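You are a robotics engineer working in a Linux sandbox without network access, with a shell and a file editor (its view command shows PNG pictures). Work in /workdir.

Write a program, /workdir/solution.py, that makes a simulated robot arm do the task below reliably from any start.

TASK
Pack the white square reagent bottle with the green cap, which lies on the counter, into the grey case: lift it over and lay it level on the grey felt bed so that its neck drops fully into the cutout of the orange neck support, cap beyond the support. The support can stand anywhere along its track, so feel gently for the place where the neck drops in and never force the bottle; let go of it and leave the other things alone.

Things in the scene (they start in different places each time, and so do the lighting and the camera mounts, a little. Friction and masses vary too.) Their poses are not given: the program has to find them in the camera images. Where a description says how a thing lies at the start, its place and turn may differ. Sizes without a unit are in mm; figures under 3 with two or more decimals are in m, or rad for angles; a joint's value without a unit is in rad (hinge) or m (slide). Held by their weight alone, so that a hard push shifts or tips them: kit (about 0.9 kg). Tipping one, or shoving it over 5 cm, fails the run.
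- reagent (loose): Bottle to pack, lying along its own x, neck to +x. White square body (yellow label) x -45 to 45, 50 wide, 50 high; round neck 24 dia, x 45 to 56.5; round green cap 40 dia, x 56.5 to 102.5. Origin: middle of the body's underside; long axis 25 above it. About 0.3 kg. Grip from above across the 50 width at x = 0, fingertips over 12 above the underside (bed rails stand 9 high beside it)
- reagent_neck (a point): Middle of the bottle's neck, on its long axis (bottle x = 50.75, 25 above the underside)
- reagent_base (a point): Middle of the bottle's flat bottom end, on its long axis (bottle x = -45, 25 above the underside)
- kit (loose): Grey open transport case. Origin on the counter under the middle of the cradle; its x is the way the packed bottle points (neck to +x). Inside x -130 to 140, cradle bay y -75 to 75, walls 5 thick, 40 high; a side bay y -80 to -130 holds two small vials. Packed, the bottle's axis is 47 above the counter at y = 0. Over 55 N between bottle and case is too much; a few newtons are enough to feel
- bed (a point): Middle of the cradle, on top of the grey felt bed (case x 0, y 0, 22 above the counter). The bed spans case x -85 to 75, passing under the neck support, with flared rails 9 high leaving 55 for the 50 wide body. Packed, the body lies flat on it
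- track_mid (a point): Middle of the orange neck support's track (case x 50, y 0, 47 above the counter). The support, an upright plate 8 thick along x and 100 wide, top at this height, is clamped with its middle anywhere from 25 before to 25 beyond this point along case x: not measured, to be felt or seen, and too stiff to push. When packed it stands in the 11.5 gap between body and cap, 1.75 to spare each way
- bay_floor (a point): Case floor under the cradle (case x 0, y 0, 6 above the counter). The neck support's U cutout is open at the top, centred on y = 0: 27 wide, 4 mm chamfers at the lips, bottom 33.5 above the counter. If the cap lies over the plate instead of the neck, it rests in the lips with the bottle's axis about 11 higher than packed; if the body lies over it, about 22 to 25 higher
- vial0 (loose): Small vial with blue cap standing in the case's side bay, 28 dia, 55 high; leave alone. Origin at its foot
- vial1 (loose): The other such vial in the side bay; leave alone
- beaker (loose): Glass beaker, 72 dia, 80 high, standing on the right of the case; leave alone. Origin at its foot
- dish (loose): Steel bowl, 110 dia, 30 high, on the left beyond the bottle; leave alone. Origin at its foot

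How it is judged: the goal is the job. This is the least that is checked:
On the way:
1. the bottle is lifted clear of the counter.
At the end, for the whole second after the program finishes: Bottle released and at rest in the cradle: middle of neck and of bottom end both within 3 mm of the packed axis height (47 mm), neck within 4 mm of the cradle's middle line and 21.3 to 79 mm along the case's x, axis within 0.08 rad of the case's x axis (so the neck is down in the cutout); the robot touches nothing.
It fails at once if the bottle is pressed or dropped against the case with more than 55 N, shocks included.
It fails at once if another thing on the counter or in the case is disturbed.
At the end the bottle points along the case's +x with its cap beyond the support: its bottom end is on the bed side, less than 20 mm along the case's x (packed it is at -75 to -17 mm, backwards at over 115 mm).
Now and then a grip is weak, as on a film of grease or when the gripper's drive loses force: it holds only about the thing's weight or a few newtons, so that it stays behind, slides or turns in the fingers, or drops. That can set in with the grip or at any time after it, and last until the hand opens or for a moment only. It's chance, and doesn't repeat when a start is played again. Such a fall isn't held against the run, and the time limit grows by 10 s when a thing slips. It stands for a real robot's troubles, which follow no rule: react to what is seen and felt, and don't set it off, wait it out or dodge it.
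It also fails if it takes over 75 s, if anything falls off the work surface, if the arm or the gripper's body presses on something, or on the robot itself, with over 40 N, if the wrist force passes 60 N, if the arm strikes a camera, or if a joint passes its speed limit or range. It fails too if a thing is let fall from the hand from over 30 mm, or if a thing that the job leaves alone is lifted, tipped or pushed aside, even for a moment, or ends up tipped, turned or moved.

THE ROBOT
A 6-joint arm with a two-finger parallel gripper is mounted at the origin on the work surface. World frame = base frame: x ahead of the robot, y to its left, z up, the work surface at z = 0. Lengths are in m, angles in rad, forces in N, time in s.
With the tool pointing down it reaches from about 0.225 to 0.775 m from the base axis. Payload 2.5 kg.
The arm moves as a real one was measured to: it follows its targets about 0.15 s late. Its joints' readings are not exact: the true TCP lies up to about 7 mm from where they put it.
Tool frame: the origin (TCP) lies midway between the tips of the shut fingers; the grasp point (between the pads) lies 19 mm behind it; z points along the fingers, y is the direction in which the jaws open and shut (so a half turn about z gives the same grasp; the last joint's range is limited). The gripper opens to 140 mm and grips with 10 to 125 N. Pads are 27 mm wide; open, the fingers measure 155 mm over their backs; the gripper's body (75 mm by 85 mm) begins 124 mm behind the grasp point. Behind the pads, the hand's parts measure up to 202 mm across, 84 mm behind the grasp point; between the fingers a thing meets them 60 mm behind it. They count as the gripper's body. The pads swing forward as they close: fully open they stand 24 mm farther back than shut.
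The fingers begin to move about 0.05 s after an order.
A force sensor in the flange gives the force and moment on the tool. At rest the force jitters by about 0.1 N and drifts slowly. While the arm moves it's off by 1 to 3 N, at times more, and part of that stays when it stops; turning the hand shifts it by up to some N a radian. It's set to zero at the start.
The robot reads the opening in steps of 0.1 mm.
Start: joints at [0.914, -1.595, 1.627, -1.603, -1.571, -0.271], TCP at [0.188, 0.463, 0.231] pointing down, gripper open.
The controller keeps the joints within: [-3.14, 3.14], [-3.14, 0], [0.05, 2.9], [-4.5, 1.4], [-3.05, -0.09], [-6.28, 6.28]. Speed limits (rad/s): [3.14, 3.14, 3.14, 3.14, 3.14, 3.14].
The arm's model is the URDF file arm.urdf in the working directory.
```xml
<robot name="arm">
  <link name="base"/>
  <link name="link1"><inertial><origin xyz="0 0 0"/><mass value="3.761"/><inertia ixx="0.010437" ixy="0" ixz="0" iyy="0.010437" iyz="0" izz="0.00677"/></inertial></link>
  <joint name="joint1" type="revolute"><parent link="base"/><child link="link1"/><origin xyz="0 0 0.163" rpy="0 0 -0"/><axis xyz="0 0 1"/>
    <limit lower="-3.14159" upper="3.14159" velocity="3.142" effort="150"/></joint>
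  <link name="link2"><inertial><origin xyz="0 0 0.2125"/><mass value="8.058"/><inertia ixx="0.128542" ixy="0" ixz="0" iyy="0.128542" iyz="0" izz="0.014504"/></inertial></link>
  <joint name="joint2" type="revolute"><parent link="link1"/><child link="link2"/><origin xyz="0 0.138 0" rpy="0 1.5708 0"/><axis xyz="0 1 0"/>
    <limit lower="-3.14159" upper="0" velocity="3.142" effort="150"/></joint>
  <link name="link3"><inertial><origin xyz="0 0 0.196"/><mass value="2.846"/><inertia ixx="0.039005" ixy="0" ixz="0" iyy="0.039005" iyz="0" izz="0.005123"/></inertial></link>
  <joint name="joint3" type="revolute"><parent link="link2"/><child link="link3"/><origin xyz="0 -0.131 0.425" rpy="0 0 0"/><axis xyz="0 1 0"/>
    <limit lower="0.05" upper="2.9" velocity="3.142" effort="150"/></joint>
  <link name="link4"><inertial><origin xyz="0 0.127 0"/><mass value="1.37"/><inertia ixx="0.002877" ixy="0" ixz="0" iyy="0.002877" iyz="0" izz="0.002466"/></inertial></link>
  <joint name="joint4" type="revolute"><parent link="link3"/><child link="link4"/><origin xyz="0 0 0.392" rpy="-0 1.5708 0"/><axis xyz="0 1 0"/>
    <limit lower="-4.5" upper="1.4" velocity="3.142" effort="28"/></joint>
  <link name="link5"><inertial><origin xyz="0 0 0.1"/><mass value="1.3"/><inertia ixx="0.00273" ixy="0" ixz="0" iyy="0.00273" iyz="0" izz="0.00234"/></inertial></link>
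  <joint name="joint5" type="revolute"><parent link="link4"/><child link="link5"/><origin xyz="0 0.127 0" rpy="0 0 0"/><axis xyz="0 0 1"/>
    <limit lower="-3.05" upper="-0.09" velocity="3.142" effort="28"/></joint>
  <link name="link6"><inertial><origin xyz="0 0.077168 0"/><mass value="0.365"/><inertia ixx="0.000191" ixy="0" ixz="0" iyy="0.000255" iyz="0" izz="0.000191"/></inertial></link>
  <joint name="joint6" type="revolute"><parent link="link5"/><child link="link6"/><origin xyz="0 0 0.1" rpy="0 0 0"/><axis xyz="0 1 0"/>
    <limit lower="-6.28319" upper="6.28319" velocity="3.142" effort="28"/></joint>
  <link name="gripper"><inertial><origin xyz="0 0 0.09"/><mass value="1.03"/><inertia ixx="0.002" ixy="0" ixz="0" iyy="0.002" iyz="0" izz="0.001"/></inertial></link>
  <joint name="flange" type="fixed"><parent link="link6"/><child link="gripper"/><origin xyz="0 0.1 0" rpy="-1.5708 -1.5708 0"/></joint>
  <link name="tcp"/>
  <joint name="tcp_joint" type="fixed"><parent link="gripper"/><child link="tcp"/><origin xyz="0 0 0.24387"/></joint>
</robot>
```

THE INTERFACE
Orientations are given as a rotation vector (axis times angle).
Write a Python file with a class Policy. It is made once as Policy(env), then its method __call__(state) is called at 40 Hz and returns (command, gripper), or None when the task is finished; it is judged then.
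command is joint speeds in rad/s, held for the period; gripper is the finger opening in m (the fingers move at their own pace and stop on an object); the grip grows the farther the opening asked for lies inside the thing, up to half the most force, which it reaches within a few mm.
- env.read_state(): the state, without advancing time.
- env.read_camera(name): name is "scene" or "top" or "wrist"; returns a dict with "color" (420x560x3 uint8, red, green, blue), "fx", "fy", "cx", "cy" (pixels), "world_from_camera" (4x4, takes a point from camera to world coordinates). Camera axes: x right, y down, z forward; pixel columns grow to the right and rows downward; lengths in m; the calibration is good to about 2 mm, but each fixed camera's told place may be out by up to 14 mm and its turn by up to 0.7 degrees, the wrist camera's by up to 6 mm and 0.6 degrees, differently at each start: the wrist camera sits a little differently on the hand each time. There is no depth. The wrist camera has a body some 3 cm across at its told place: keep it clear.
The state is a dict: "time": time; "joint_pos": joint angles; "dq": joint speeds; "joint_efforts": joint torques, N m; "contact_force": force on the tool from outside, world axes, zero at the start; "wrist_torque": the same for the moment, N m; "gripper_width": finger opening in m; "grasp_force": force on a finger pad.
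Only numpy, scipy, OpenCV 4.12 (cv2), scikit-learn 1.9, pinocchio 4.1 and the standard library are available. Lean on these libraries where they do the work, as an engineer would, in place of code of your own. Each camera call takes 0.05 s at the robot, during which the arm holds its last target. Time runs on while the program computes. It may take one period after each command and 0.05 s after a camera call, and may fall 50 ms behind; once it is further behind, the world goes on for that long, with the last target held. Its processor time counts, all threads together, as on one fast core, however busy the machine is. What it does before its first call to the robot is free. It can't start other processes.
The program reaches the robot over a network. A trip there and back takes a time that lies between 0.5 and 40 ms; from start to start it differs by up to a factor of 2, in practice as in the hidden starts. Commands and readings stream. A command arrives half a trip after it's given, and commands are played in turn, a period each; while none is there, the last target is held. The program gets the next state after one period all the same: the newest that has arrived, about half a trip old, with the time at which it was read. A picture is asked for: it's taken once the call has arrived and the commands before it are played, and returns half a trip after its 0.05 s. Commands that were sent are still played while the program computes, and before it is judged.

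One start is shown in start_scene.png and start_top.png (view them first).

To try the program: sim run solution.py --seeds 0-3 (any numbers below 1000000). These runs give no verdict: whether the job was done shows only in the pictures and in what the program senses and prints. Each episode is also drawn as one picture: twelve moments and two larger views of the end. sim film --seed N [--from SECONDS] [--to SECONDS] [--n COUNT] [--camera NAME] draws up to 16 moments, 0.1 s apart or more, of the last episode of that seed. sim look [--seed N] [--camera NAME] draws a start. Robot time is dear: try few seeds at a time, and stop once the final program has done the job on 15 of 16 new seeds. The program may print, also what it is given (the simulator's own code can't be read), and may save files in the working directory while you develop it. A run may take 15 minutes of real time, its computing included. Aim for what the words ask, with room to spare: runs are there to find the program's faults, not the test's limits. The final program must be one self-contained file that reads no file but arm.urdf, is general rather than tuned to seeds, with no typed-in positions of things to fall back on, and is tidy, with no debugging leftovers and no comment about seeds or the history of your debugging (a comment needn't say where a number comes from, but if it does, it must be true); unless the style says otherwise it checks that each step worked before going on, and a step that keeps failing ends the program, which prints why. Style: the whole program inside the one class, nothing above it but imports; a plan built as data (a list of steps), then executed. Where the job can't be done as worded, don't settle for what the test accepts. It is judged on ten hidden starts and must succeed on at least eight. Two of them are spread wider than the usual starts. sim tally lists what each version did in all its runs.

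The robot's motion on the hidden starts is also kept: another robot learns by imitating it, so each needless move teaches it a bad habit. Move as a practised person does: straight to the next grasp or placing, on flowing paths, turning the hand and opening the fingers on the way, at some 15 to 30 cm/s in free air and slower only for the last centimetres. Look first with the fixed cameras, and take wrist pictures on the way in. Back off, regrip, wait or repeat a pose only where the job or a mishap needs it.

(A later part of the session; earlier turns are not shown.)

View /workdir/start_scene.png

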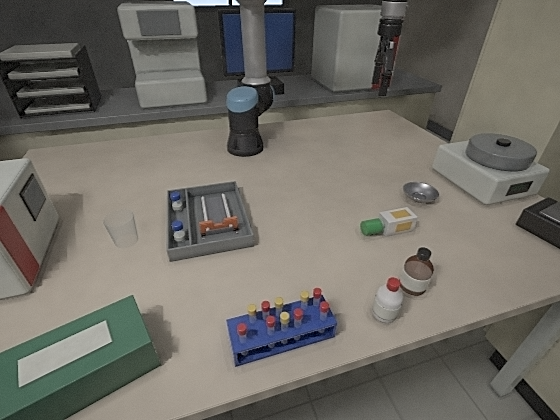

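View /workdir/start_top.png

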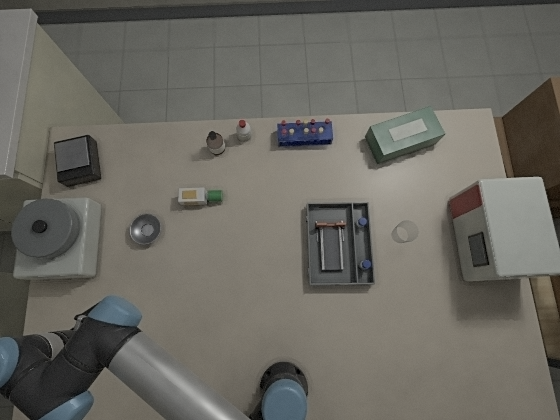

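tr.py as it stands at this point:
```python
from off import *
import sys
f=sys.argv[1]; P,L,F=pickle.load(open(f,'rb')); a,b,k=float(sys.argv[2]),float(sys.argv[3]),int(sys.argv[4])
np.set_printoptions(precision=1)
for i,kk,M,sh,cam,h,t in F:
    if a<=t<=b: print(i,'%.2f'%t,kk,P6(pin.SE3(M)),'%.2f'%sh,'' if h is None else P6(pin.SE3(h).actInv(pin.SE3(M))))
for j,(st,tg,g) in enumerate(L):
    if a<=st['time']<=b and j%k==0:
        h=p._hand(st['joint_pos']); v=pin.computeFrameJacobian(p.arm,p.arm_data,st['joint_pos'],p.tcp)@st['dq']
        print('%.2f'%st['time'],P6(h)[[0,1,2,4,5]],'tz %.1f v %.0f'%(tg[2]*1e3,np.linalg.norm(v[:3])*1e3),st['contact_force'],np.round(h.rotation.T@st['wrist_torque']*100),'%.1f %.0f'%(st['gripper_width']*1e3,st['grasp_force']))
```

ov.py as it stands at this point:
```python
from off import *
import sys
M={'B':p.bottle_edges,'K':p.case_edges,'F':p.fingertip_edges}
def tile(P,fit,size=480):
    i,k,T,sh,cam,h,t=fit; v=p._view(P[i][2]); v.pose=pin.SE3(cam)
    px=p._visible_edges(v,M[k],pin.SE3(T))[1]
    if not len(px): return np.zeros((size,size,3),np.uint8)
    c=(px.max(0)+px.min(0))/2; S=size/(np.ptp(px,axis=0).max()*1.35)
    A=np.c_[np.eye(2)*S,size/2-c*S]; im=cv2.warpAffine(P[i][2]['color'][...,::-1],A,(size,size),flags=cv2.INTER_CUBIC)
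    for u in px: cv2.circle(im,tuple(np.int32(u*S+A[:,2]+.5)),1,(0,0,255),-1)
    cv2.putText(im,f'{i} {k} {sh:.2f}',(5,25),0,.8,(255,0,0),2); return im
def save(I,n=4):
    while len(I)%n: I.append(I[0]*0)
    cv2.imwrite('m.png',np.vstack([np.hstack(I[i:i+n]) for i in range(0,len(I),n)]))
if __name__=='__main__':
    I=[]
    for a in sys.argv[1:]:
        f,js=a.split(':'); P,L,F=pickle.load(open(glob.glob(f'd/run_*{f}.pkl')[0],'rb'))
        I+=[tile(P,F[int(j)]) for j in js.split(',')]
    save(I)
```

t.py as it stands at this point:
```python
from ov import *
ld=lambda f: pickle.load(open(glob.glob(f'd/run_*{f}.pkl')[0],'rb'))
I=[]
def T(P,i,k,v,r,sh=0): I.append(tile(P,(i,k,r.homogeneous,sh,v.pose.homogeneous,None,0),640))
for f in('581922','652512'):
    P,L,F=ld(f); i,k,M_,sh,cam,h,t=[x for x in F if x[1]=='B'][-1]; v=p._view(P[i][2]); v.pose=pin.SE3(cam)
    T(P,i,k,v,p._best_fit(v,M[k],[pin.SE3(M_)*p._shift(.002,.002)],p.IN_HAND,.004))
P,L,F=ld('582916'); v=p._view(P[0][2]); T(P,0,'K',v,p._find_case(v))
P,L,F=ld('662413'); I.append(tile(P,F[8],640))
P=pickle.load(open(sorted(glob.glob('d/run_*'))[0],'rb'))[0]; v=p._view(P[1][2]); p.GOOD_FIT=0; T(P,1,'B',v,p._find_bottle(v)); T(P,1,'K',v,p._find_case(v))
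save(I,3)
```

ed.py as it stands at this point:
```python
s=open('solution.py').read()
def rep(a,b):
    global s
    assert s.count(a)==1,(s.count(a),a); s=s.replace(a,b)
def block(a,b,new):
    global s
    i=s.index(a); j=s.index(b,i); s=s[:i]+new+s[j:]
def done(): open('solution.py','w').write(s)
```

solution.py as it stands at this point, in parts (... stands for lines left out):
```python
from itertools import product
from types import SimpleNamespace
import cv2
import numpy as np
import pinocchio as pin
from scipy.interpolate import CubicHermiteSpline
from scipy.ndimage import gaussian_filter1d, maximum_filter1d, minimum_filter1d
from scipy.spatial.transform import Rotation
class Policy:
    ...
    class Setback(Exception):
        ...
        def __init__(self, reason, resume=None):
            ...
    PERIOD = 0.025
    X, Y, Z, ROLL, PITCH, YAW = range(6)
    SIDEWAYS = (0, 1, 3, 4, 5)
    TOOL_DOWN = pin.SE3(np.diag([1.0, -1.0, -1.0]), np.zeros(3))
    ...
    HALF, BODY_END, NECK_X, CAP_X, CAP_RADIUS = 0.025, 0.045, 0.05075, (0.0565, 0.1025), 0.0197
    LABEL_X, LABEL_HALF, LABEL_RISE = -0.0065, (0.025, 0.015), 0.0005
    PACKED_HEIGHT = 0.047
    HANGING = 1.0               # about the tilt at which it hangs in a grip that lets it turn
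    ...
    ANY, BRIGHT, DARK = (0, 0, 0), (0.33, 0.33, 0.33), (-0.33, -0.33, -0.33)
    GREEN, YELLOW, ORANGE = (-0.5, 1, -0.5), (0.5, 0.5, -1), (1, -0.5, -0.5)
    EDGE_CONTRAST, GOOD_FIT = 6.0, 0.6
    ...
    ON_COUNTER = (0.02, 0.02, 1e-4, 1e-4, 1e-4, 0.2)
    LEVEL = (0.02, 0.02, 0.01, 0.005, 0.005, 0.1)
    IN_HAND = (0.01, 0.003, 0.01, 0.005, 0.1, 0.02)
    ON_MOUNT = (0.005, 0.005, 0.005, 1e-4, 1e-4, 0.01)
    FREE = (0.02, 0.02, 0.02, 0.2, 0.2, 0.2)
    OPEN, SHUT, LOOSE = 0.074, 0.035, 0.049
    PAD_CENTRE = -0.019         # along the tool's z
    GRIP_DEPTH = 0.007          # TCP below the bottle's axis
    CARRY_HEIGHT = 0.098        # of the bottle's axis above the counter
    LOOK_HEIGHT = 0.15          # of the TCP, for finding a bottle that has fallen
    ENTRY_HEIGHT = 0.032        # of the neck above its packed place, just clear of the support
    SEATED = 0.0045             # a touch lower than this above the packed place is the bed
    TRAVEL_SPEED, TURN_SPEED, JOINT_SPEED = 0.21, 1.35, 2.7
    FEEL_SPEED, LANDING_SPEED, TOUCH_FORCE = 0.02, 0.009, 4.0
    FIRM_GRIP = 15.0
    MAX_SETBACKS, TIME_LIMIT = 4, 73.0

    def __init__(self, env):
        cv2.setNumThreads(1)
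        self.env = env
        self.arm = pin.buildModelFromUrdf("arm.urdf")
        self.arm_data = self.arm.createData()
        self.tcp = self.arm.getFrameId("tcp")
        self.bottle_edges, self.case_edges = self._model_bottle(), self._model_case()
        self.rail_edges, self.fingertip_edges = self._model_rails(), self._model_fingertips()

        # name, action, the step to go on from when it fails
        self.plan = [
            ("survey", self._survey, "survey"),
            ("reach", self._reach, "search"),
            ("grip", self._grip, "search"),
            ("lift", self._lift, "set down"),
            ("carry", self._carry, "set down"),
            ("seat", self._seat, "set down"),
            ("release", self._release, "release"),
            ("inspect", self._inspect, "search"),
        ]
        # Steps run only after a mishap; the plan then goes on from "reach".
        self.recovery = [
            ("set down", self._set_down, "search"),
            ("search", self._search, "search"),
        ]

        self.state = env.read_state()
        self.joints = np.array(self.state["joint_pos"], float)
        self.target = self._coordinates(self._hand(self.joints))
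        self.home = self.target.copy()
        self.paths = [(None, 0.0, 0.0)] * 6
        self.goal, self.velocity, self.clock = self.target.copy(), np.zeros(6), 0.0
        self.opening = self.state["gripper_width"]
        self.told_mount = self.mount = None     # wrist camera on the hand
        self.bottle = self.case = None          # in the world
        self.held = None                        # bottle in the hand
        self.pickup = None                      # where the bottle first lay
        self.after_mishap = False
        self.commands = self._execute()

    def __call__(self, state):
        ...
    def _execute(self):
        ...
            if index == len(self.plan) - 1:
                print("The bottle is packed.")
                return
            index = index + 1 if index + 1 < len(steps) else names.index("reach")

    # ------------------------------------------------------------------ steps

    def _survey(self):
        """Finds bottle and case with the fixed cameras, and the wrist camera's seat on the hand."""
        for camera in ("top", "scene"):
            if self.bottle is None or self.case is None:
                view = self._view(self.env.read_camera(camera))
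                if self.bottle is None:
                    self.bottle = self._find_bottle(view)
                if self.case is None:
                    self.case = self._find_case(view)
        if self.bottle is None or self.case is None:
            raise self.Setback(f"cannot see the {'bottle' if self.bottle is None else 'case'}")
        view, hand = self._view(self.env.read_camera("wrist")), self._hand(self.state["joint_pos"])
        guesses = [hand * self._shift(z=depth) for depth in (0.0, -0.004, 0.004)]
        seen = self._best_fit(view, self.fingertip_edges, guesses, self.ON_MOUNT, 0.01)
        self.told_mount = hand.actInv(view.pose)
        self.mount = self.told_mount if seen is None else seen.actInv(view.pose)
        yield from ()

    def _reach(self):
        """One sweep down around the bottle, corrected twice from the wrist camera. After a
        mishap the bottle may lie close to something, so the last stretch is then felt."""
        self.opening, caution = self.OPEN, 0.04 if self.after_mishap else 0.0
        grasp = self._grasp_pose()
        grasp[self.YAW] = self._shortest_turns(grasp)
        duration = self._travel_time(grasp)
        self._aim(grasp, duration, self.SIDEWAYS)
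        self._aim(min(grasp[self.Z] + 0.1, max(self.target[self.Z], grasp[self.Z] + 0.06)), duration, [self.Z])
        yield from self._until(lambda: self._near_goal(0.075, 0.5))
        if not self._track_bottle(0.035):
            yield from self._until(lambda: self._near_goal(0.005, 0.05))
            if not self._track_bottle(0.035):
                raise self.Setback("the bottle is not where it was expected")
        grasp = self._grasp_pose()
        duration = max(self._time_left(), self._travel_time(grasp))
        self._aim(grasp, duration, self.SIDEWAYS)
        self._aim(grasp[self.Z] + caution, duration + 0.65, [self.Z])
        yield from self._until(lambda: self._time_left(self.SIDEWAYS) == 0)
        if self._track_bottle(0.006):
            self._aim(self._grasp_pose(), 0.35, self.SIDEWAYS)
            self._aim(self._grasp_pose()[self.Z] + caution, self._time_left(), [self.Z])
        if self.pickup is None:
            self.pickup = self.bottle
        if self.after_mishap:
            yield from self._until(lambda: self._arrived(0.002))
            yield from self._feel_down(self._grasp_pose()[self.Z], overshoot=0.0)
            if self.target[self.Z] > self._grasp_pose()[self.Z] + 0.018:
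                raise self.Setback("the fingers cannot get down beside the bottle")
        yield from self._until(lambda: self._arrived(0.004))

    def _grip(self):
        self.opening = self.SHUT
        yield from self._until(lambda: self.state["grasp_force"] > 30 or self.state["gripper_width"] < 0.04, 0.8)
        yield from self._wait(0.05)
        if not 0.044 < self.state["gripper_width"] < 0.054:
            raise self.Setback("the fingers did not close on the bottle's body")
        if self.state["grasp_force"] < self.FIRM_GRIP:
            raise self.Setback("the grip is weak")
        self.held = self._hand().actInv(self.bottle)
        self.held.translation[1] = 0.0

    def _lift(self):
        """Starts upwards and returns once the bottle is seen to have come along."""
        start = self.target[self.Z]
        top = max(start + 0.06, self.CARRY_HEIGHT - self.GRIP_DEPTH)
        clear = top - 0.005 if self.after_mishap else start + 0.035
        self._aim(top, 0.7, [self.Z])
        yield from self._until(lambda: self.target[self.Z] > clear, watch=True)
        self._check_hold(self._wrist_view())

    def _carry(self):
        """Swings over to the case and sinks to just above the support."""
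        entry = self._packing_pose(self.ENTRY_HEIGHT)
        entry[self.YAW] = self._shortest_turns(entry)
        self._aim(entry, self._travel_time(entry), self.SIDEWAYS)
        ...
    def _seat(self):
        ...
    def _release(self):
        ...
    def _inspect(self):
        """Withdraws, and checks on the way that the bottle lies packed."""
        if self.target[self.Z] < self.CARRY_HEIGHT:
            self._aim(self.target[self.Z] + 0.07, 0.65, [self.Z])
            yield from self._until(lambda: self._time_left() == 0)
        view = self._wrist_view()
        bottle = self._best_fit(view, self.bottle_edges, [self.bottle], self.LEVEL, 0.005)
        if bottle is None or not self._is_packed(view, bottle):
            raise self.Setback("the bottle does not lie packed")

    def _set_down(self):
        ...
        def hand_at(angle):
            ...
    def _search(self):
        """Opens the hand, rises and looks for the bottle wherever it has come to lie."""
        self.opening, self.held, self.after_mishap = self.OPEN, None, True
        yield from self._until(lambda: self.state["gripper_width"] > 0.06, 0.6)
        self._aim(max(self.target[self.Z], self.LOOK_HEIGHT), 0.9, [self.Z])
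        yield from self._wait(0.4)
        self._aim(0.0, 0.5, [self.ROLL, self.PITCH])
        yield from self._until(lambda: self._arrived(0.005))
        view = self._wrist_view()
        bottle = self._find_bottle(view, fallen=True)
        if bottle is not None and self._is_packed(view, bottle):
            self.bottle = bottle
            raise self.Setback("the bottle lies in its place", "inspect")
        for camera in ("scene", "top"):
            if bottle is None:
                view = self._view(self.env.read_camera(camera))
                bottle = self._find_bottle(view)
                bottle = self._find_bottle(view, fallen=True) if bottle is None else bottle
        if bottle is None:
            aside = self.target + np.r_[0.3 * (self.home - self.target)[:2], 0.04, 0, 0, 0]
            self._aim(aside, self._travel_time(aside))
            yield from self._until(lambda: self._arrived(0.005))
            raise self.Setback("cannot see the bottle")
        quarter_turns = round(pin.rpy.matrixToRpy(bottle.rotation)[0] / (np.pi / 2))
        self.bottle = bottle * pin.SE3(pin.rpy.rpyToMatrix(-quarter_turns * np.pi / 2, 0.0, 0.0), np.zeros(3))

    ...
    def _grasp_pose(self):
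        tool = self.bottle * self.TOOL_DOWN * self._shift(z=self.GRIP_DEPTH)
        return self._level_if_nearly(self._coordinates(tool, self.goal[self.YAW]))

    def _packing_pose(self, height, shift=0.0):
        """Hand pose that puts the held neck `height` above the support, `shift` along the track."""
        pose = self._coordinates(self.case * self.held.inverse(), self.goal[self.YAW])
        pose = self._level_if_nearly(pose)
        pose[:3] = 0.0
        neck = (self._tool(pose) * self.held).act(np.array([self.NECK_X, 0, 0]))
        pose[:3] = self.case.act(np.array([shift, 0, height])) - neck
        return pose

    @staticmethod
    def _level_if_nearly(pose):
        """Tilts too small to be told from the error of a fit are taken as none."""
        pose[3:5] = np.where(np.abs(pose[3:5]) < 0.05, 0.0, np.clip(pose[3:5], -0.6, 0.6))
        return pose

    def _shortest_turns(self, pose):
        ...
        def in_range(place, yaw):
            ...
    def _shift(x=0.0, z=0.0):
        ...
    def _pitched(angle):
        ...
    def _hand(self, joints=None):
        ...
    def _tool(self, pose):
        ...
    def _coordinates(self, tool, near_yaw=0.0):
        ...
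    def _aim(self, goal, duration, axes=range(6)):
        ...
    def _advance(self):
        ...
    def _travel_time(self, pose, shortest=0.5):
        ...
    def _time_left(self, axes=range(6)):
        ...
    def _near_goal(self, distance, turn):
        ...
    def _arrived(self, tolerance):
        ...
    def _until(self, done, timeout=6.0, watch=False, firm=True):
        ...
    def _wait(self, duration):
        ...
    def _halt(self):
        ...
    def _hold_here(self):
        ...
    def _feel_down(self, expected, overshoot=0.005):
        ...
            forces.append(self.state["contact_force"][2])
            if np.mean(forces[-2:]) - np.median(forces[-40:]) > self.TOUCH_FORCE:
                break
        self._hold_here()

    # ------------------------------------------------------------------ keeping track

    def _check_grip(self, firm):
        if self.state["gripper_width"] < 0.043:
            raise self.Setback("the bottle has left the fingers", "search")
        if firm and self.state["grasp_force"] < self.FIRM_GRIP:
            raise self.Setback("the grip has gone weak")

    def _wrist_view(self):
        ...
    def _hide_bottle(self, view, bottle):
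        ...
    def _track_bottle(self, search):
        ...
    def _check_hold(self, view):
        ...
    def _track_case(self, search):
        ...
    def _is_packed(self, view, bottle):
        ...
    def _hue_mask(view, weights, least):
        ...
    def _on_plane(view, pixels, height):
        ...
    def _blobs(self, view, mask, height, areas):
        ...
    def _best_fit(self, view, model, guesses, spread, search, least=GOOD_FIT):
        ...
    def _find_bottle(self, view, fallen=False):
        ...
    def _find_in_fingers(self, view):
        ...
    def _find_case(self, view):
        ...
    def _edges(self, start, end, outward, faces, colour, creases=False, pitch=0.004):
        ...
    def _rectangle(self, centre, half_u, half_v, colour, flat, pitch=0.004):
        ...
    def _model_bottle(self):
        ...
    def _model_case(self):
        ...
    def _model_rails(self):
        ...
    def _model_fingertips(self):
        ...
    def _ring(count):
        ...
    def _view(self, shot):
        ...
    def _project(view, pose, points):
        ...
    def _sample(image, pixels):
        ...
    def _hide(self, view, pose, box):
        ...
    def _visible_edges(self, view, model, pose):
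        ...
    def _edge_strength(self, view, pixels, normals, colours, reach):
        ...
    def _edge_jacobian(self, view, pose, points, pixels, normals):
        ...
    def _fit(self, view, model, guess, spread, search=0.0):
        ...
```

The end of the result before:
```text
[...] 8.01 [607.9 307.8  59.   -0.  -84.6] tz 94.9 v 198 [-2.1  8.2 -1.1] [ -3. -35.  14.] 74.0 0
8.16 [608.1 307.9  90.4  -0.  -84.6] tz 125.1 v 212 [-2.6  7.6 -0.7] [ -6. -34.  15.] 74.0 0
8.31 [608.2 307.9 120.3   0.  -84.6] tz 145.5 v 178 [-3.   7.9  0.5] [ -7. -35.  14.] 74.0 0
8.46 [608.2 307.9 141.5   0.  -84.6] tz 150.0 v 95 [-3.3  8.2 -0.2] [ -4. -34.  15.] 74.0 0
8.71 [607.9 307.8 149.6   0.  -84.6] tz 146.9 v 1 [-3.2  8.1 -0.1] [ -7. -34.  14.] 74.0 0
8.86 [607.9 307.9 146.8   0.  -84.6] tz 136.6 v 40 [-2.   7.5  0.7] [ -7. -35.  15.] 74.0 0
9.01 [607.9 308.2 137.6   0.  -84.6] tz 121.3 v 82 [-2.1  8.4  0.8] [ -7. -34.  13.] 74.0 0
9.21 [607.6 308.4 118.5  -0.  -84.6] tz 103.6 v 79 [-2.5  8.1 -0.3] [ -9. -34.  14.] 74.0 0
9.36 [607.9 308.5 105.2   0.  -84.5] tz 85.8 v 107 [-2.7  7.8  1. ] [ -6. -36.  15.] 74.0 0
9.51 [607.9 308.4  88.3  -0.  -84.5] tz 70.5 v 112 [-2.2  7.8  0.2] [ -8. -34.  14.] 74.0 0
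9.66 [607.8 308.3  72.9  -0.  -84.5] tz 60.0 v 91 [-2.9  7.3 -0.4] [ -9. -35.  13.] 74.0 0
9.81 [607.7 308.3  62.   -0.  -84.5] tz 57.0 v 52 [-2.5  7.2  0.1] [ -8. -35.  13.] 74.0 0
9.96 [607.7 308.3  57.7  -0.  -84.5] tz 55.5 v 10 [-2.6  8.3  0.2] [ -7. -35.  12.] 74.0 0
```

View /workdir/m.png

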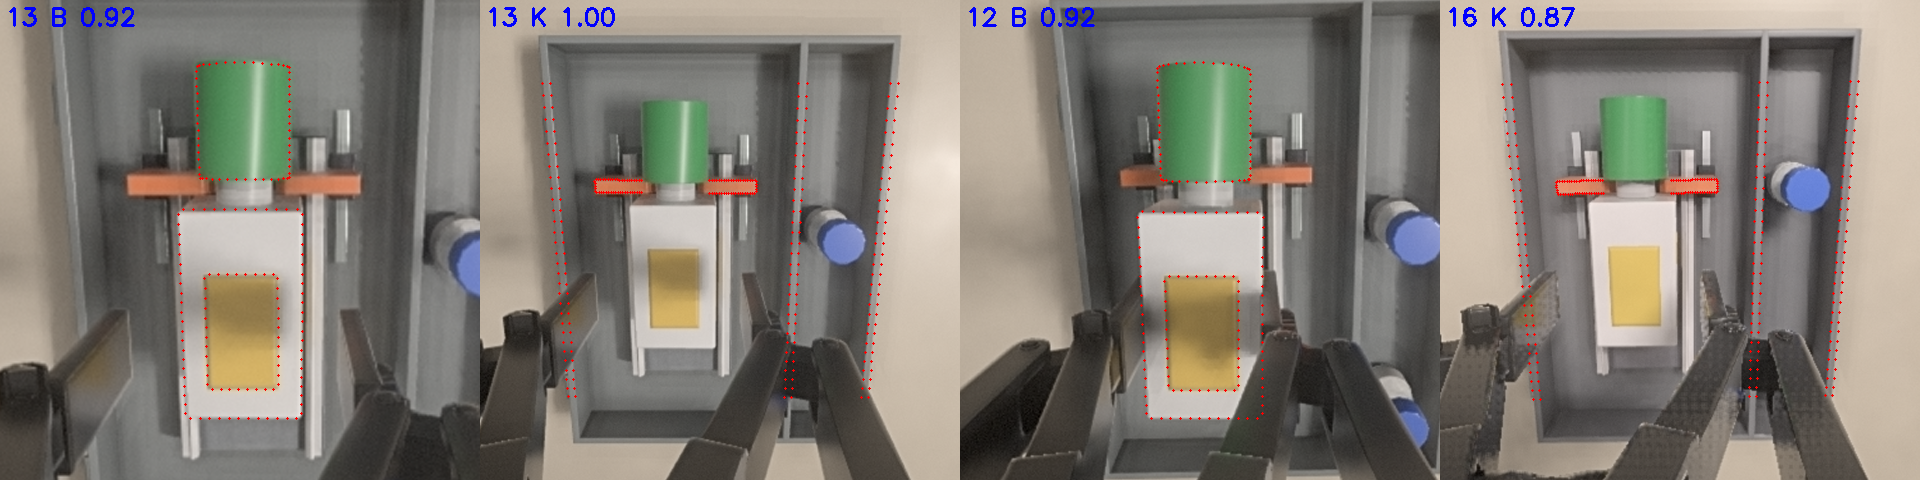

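```bash
cd /workdir; python tr.py d/run_1799215050299.pkl 9 20 1000| cut -c1-150; cat > t.py <<'E'
from ov import *
P,L,F=pickle.load(open('d/run_1799215050299.pkl','rb'))
save([tile(P,F[j],950) for j in(-2,-4)],2)
E
python t.py
```

View /workdir/m.png

```text
8 9.11 B [607.8 308.2  24.    0.2   0.6 -84.5] 0.97 [   0.1    0.1  104.4 -179.8   -0.6   -0.1]
9 12.96 B [608.1 307.9  75.2   0.1   2.4 -84.3] 0.89 [   0.4   -0.3   -6.  -179.8   -2.4   -0.2]
9 12.96 B [608.1 307.9  75.2   0.1   2.4 -84.3] 0.89 [   0.4   -0.3   -6.  -179.9   -2.4   -0.2]
10 14.21 B [515.8 105.2  97.4   0.1   2.6 -44.9] 0.96 [   0.4   -0.1   -6.4 -179.9   -2.6   -0.1]
11 14.71 B [460.9 -13.9  97.5   0.1   2.5 -21.5] 0.93 [   0.4   -0.1   -6.6 -179.9   -2.4   -0. ]
11 14.71 K [494.5 -83.5  49.9   0.1  -0.1  -6.2] 0.97 [  57.2   52.2   41.  -179.9    0.1  -15.3]
12 15.26 B [441.9 -76.2  90.2   0.1   2.5  -7.2] 0.92 [   0.3   -0.1   -6.7 -179.9   -2.5   -0. ]
12 15.26 K [494.7 -84.5  49.8  -0.   -0.1  -6.1] 1.00 [ 53.7   1.6  33.7 180.    0.1  -1.1]
13 18.39 B [441.1 -78.5  45.9   0.1   2.4  -6.1] 0.92 [  -3.2   -0.4   58.7 -179.9   -2.4   -0.1]
13 18.39 K [494.7 -84.4  49.7  -0.1  -0.1  -6.1] 1.00 [ 50.7  -0.3  55.  179.9   0.1  -0. ]
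```

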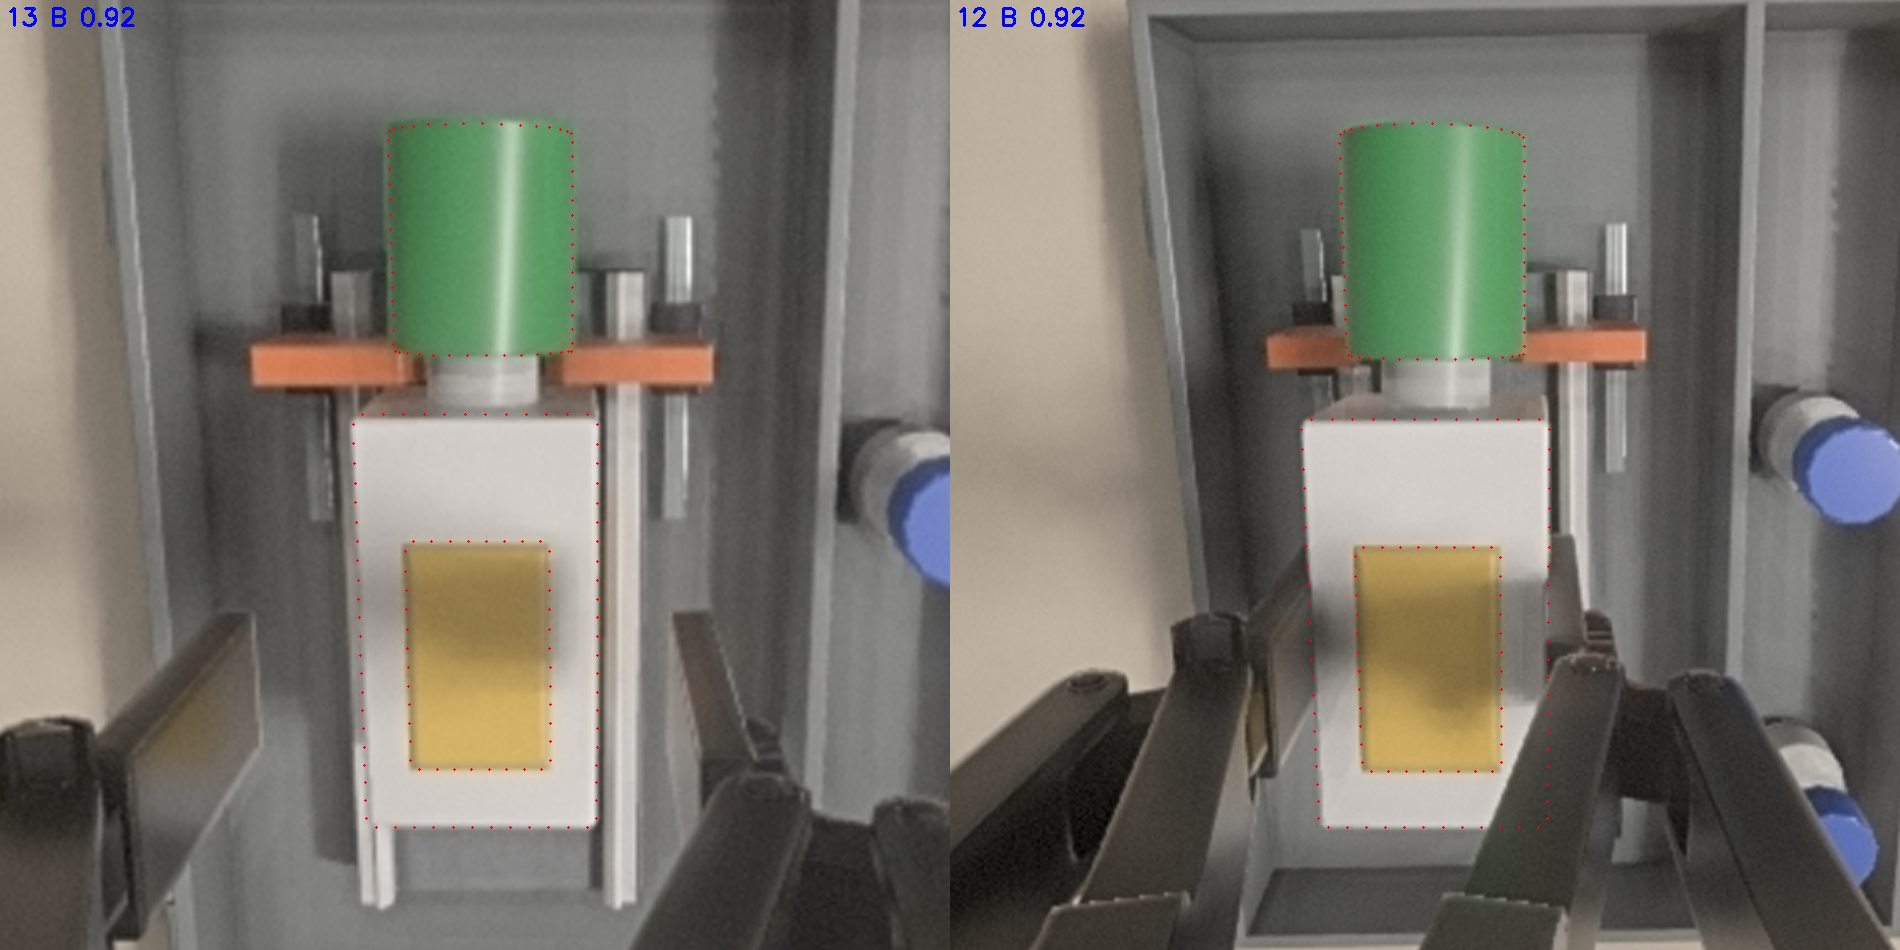

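```bash
cd /workdir; cat > t.py <<'E'
from ov import *
for f in ('050299','663000'):
  P,L,F=pickle.load(open(glob.glob(f'd/run_*{f}.pkl')[0],'rb'))
  for i,k,T,sh,cam,h,t in F:
    if k!='B' or h is None or P[i][3]['gripper_width']>.06 or sh<.6: continue
    v=p._view(P[i][2]); v.pose=pin.SE3(cam); v.hand=pin.SE3(h); g=.024
    for sd in(1,-1):
        p._hide(v,v.hand,((-.015,.015),(sd*(g-.001),sd*(g+.01)),(-.07,0)));p._hide(v,v.hand,((-.02,.02),(sd*(g-.002),sd*(g+.045)),(-.15,-.065)))
    print(f,i,end=' ')
    for a in(-.04,0,.04,.08):
        r,s=p._fit(v,M['B'],v.hand*p._shift(z=-.007)*p.TOOL_DOWN*p._pitched(a),p.IN_HAND,.004); print(P6(v.hand.actInv(r))[[0,2,4]],'%.2f'%s,end=' ')
    print()
E
python t.py;  python tr.py d/run_1799215050299.pkl 11.9 12.8 1| cut -c1-150
```

```text
050299 4 [ 0.61 -6.89 -0.37] 0.92 [ 0.62 -6.91 -0.39] 0.92 [ 0.6  -6.89 -0.39] 0.92 [ 0.61 -6.91 -0.4 ] 0.92 
050299 5 [ 0.56 -7.59 -0.8 ] 0.92 [ 0.55 -7.59 -0.83] 0.90 [ 0.55 -7.6  -0.85] 0.90 [ 0.54 -7.59 -0.87] 0.91 
050299 9 [ 0.44 -6.   -2.35] 0.88 [ 0.45 -6.02 -2.35] 0.87 [ 0.44 -6.02 -2.37] 0.89 [ 0.44 -6.03 -2.38] 0.89 
050299 9 [ 0.44 -6.   -2.35] 0.88 [ 0.45 -6.02 -2.35] 0.87 [ 0.44 -6.02 -2.37] 0.89 [ 0.44 -6.03 -2.38] 0.89 
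050299 10 [ 0.39 -6.39 -2.52] 0.96 [ 0.38 -6.4  -2.55] 0.96 [ 0.38 -6.4  -2.56] 0.97 [ 0.38 -6.41 -2.57] 0.96 
050299 11 [ 0.39 -6.59 -2.37] 0.93 [ 0.38 -6.6  -2.39] 0.93 [ 0.38 -6.6  -2.42] 0.93 [ 0.36 -6.6  -2.45] 0.93 
050299 12 [ 0.32 -6.63 -2.52] 0.94 [ 0.32 -6.63 -2.53] 0.95 [ 0.33 -6.64 -2.54] 0.95 [ 0.31 -6.63 -2.57] 0.93 
663000 4 [-0.15 -6.93 -2.49] 0.98 [-0.14 -6.96 -2.48] 0.98 [-0.15 -6.95 -2.51] 0.98 [-0.15 -6.96 -2.53] 0.97 
663000 5 [ 0.02 -6.87 -2.09] 0.90 [-0.01 -6.87 -2.17] 0.90 [ 0.01 -6.92 -2.16] 0.90 [-0.01 -6.88 -2.18] 0.91 
663000 6 [-0.15 -7.18 -2.43] 0.88 [-0.15 -7.19 -2.47] 0.88 [-0.14 -7.21 -2.46] 0.88 [-0.15 -7.2  -2.49] 0.88 
11.91 [607.8 308.3  20.   -0.  -84.5] tz 17.8 v 16 [-2.3  8.4  0.2] [ -6. -37.  17.] 74.0 0
11.93 [607.8 308.3  19.6  -0.  -84.5] tz 17.6 v 15 [-2.4  8.8  0.1] [ -6. -36.  16.] 74.0 0
11.96 [607.8 308.3  19.2  -0.  -84.5] tz 17.4 v 13 [-2.6  8.1 -0.1] [ -6. -36.  14.] 74.0 0
11.98 [607.8 308.3  18.9  -0.  -84.5] tz 17.2 v 11 [-2.8  8.3  0.1] [ -8. -36.  15.] 74.0 0
12.01 [607.8 308.3  18.6  -0.  -84.5] tz 16.9 v 10 [-2.8  7.9  0.3] [ -7. -38.  14.] 74.0 0
12.03 [607.8 308.3  18.4  -0.  -84.5] tz 16.7 v 10 [-3.   8.3  0.7] [ -8. -36.  13.] 74.0 0
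12.06 [607.8 308.3  18.1  -0.  -84.5] tz 16.5 v 11 [-3.2  8.5  0.8] [-12. -35.  12.] 74.0 0
12.08 [607.8 308.3  17.9  -0.  -84.5] tz 16.3 v 10 [-3.   8.2  0.9] [ -9. -38.  12.] 74.0 0
12.11 [607.8 308.3  17.6  -0.  -84.5] tz 16.0 v 9 [-2.7  8.1  0.6] [ -9. -36.  14.] 74.0 0
12.13 [607.8 308.3  17.4  -0.  -84.5] tz 17.4 v 9 [-2.7  8.1  0.2] [ -9. -36.  14.] 74.0 0
12.16 [607.8 308.3  17.2  -0.  -84.5] tz 17.4 v 10 [-2.8  8.2  0.5] [-10. -36.  16.] 74.0 0
12.18 [607.8 308.3  17.   -0.  -84.5] tz 17.4 v 7 [-2.6  8.4  0.4] [ -8. -36.  15.] 74.0 0
12.21 [607.7 308.3  16.8  -0.  -84.5] tz 17.4 v 2 [-2.6  8.4  0.5] [ -8. -35.  16.] 70.0 0
12.23 [607.7 308.3  16.9  -0.  -84.5] tz 17.4 v 2 [-2.9  8.3  0.4] [ -9. -36.  12.] 64.0 0
12.26 [607.7 308.3  17.   -0.  -84.5] tz 17.4 v 4 [-2.6  8.6  0.6] [ -8. -37.  15.] 58.0 0
12.28 [607.8 308.3  17.1  -0.  -84.5] tz 17.4 v 4 [-2.7  8.4  0.7] [ -9. -38.  14.] 51.6 0
12.31 [607.9 308.3  17.4   0.  -84.5] tz 17.4 v 19 [-0.9  6.8  1.8] [ 59. -23.  10.] 48.1 65
12.33 [608.  308.4  17.6   0.  -84.5] tz 17.4 v 11 [-3.1  8.2 -2.3] [ -7. -49.  13.] 48.1 65
12.36 [607.9 308.4  17.5   0.  -84.5] tz 17.7 v 1 [-3.1  8.   0.8] [  7. -39.  12.] 48.1 65
12.38 [607.9 308.4  17.5   0.  -84.5] tz 18.5 v 0 [-2.5  8.6  0.4] [ 11. -43.  13.] 48.1 65
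12.41 [607.9 308.4  17.5   0.  -84.5] tz 19.8 v 0 [-2.6  8.5  0.3] [ 19. -43.  12.] 48.1 65
12.43 [607.9 308.3  17.5   0.  -84.5] tz 21.5 v 3 [-2.3  8.2 -0.9] [ 19. -42.  10.] 48.1 65
12.46 [607.8 308.3  17.6   0.  -84.5] tz 23.6 v 7 [-3.   7.8 -2.3] [  3. -38.  12.] 48.1 65
12.48 [607.6 308.3  17.7  -0.  -84.5] tz 26.1 v 11 [-3.2  7.6 -2.3] [ -4. -23.   7.] 48.1 65
12.51 [607.5 308.2  18.2  -0.  -84.5] tz 28.9 v 23 [-2.7  7.6 -3.4] [ -5. -34.  15.] 48.1 65
12.53 [607.4 308.2  18.9  -0.  -84.5] tz 32.0 v 36 [-2.7  7.4 -3.5] [ -7. -33.  14.] 48.1 64
12.56 [607.4 308.2  20.   -0.  -84.5] tz 35.3 v 51 [-2.6  7.8 -3.7] [ -4. -34.  14.] 48.1 63
12.58 [607.4 308.2  21.4  -0.  -84.5] tz 38.9 v 63 [-2.8  8.6 -5. ] [ -5. -75.  15.] 48.1 63
12.61 [607.3 308.2  23.2  -0.  -84.5] tz 42.6 v 79 [-3.9  8.1 -5.3] [ -5. -47.  14.] 48.1 63
12.63 [607.3 308.2  25.3  -0.  -84.5] tz 46.4 v 91 [-3.4  7.5 -5. ] [ -7. -43.  15.] 48.1 63
12.66 [607.3 308.2  27.8  -0.  -84.5] tz 50.3 v 104 [-2.5  7.3 -4.7] [ -3. -39.  14.] 48.1 63
12.68 [607.4 308.2  30.5  -0.  -84.5] tz 54.2 v 115 [-2.   7.7 -5. ] [ -3. -38.  15.] 48.1 63
12.71 [607.4 308.2  33.5  -0.  -84.5] tz 58.1 v 123 [-2.2  8.2 -5. ] [ -6. -39.  13.] 48.1 63
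12.73 [607.4 308.2  36.7  -0.  -84.5] tz 62.0 v 132 [-2.   7.  -4.6] [ -4. -39.  14.] 48.1 63
12.76 [607.5 308.2  40.1  -0.  -84.5] tz 65.8 v 138 [-1.9  7.  -4.5] [ -5. -38.  12.] 48.1 63
12.78 [607.5 308.2  43.6  -0.  -84.5] tz 69.5 v 144 [-1.8  7.8 -4.5] [ -2. -41.  16.] 48.1 63
```

```bash
cd /workdir; python - <<'E'
from ed import *
block("    def _survey","        view, hand = self._view",'''    def _survey(self):
        """Finds bottle and case with the fixed cameras, and the wrist camera's seat on the hand."""
        for camera in ("top", "scene"):
            view = self._view(self.env.read_camera(camera))
            bottle, case = self._find_bottle(view), self._find_case(view)
            self.bottle = bottle if self.bottle is None else self.bottle
            self.case = case if self.case is None else self.case
            if bottle is not None and case is not None:
                self.bottle, self.case = bottle, case
                self.bottle_to_case = case.translation[:2] - bottle.translation[:2]
            if self.bottle is not None and self.case is not None:
                break
        else:
            raise self.Setback(f"cannot see the {'bottle' if self.bottle is None else 'case'}")
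''')
rep("        self.pickup = None ","        self.bottle_to_case = None              # as one fixed camera saw it, so free of its offset\n        self.pickup = None ")
rep("        self.after_mishap = False\n","")
block("    def _reach","    def _lift",'''    def _reach(self):
        """One sweep down around the bottle, corrected twice from the wrist camera. A bottle that
        has strayed may lie close to something, so the last stretch is then felt."""
        self.opening, caution = self.OPEN, 0.04 if self._strayed() else 0.0
        grasp = self._grasp_pose()
        gap = np.abs(grasp - self.target)
        if not caution and gap[:2].max() < 0.006 and gap[3:].max() < 0.08:
            self._aim(grasp, max(0.3, np.sqrt(8 * gap[self.Z])))
            yield from self._until(lambda: self._arrived(0.006))
            return
        grasp[self.YAW] = self._shortest_turns(grasp)
        duration = self._travel_time(grasp)
        self._aim(grasp, duration, self.SIDEWAYS)
        self._aim(grasp[self.Z] + 0.1, duration, [self.Z])
        yield from self._until(lambda: self._near_goal(0.075, 0.5))
        if not self._track_bottle(0.035):
            yield from self._until(lambda: self._near_goal(0.005, 0.05))
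            if not self._track_bottle(0.035):
                raise self.Setback("the bottle is not where it was expected")
        grasp = self._grasp_pose()
        duration = max(self._time_left(), self._travel_time(grasp))
        self._aim(grasp, duration, self.SIDEWAYS)
        self._aim(grasp[self.Z] + caution, duration + 0.65, [self.Z])
        yield from self._until(lambda: self._time_left(self.SIDEWAYS) == 0)
        if self._track_bottle(0.006):
            grasp = self._grasp_pose()
            self._aim(grasp, 0.35, self.SIDEWAYS)
            self._aim(grasp[self.Z] + caution, self._time_left(), [self.Z])
        if self.pickup is None:
            self.pickup = self.bottle
            if self.bottle_to_case is not None:
                self.case.translation[:2] = self.bottle.translation[:2] + self.bottle_to_case
        yield from self._until(lambda: self._arrived(0.006))
        if caution:
            yield from self._feel_down(grasp[self.Z], overshoot=0.0)
            if self.target[self.Z] > grasp[self.Z] + 0.018:
                raise self.Setback("the fingers cannot get down beside the bottle")

    def _grip(self):
        """Closes, slowly over the last millimetres so as not to rock the bottle."""
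        for self.opening in np.r_[[0.056] * 3, np.linspace(0.055, 0.046, 7), self.SHUT]:
            yield self._advance()
        yield from self._until(lambda: self.state["grasp_force"] > 1.5 * self.FIRM_GRIP, 0.4)
        if not 0.044 < self.state["gripper_width"] < 0.054:
            raise self.Setback("the fingers did not close on the bottle's body")
        if self.state["grasp_force"] < self.FIRM_GRIP:
            raise self.Setback("the grip is weak")
        self.held = self._hand().actInv(self.bottle)
        self.held.translation[1] = 0.0

''')
rep("FIRM_GRIP = 15.0","FIRM_GRIP = 35.0")
rep("top - 0.005 if self.after_mishap else","top - 0.005 if self._strayed() else")
rep("""        self.opening, self.held, self.after_mishap = self.OPEN, None, True
        yield from self._until(lambda: self.state["gripper_width"] > 0.06, 0.6)
""","""        self.opening, self.held = self.OPEN, None
        yield from self._until(lambda: self.state["gripper_width"] > 0.07, 0.6)
        if self.pickup is not None and not self._strayed() and self._track_bottle(0.01):
            return
""")
rep('"""Opens the hand, rises and looks for the bottle wherever it has come to lie."""','"""Opens the hand and, unless the bottle has stayed put, rises to see where it has come to lie."""')
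rep("    def _check_grip",'''    def _strayed(self):
        """Whether the bottle lies anywhere but at the free spot where it was first picked up."""
        if self.pickup is None:
            return False
        moved = pin.log6(self.pickup.actInv(self.bottle))
        return np.linalg.norm(moved.linear) > 0.015 or np.linalg.norm(moved.angular) > 0.15

    def _check_grip''')
rep("""        if self.state["gripper_width"] < 0.043:
""","""        if self.state["gripper_width"] < 0.043 and self.state["grasp_force"] < 3.0:
""")
rep("self._level_if_nearly(self._coordinates(tool, self.goal[self.YAW]))","self._level_if_nearly(self._coordinates(tool, self.goal[self.YAW]), 0.05)")
rep("pose = self._level_if_nearly(pose)","pose = self._level_if_nearly(pose, 0.022)")
rep("def _level_if_nearly(pose):","def _level_if_nearly(pose, error):"); rep("< 0.05, 0.0,","< error, 0.0,")
rep("        bottle = self._best_fit(view, self.bottle_edges, [self.bottle], self.LEVEL, 0.005)","        packed = self.case * self._shift(-self.NECK_X)\n        bottle = self._best_fit(view, self.bottle_edges, [packed], self.LEVEL, 0.005)")
rep("""            self.bottle = bottle
            raise self.Setback("the bottle lies in its place\"""","""            raise self.Setback("the bottle lies in its place\"""")
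done()
E
. inj.sh; inj 17 1.0,0.35,0.04993,True; inj 18 0.8,9,0.04992,True;  inj 19 0.1,9,0.04995,False
```

```text
== 1.0,0.35,0.04993,True
seed 17: ran (33.42 s, 0.61 s of it while the program computed)
  peaks (forces smoothed over 0.04 s; joint_speed as a share of its limit): {'wrist_N': 10.72, 'joint_speed': 0.4}
  printed:
    5.0 s, carry: the bottle has slipped in the fingers
    14.7 s, carry: the support is not where it was expected
    20.4 s, carry: the support is not where it was expected
    26.2 s, carry: the support is not where it was expected
    31.7 s, carry: the support is not where it was expected
    Giving up: step 'carry' keeps failing.
    neck in case [-3.  19.8 51.3] [-0.7, -0.0, 5.1] shares B0 B85 B85 K13 K16 B98 B94 B95 K0 K0 B87 B88 K24 K48 d/run_1799215194996.pkl
seed 17 drawn, picture: /workdir/pics/film_25_17.png
1 run
== 0.8,9,0.04992,True
seed 18: ran (39.2 s, 0.18 s of it while the program computed)
  peaks (forces smoothed over 0.04 s; joint_speed as a share of its limit): {'wrist_N': 30.07, 'joint_speed': 0.3}
  printed:
    5.0 s, carry: the bottle has slipped in the fingers
    16.3 s, carry: the support is not where it was expected
    23.4 s, carry: the support is not where it was expected
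    30.4 s, carry: the support is not where it was expected
    37.6 s, carry: the support is not where it was expected
    Giving up: step 'carry' keeps failing.
    neck in case [-8.1 16.9 50.5] [1.2, -0.2, -0.1] shares K0 B83 B83 B82 B82 B85 B85 B81 B82 K0 K0 B92 K26 K26 d/run_1799215231422.pkl
seed 18 drawn, picture: /workdir/pics/film_26_18.png
1 run
== 0.1,9,0.04995,False
seed 19: ran (12.39 s)
  peaks (forces smoothed over 0.04 s; joint_speed as a share of its limit): {'wrist_N': 9.23, 'joint_speed': 0.19}
  printed:
    3.0 s, lift: the grip has gone weak
    The bottle is packed.
    neck in case [ 0.1  0.2 -0.9] [0.0, -0.1, 0.0] shares K0 K0 B96 B96 B94 B94 K53 K55 B97 K93 B98 K94 B95 K91 d/run_1799215283735.pkl
seed 19 drawn, picture: /workdir/pics/film_27_19.png
1 run
```

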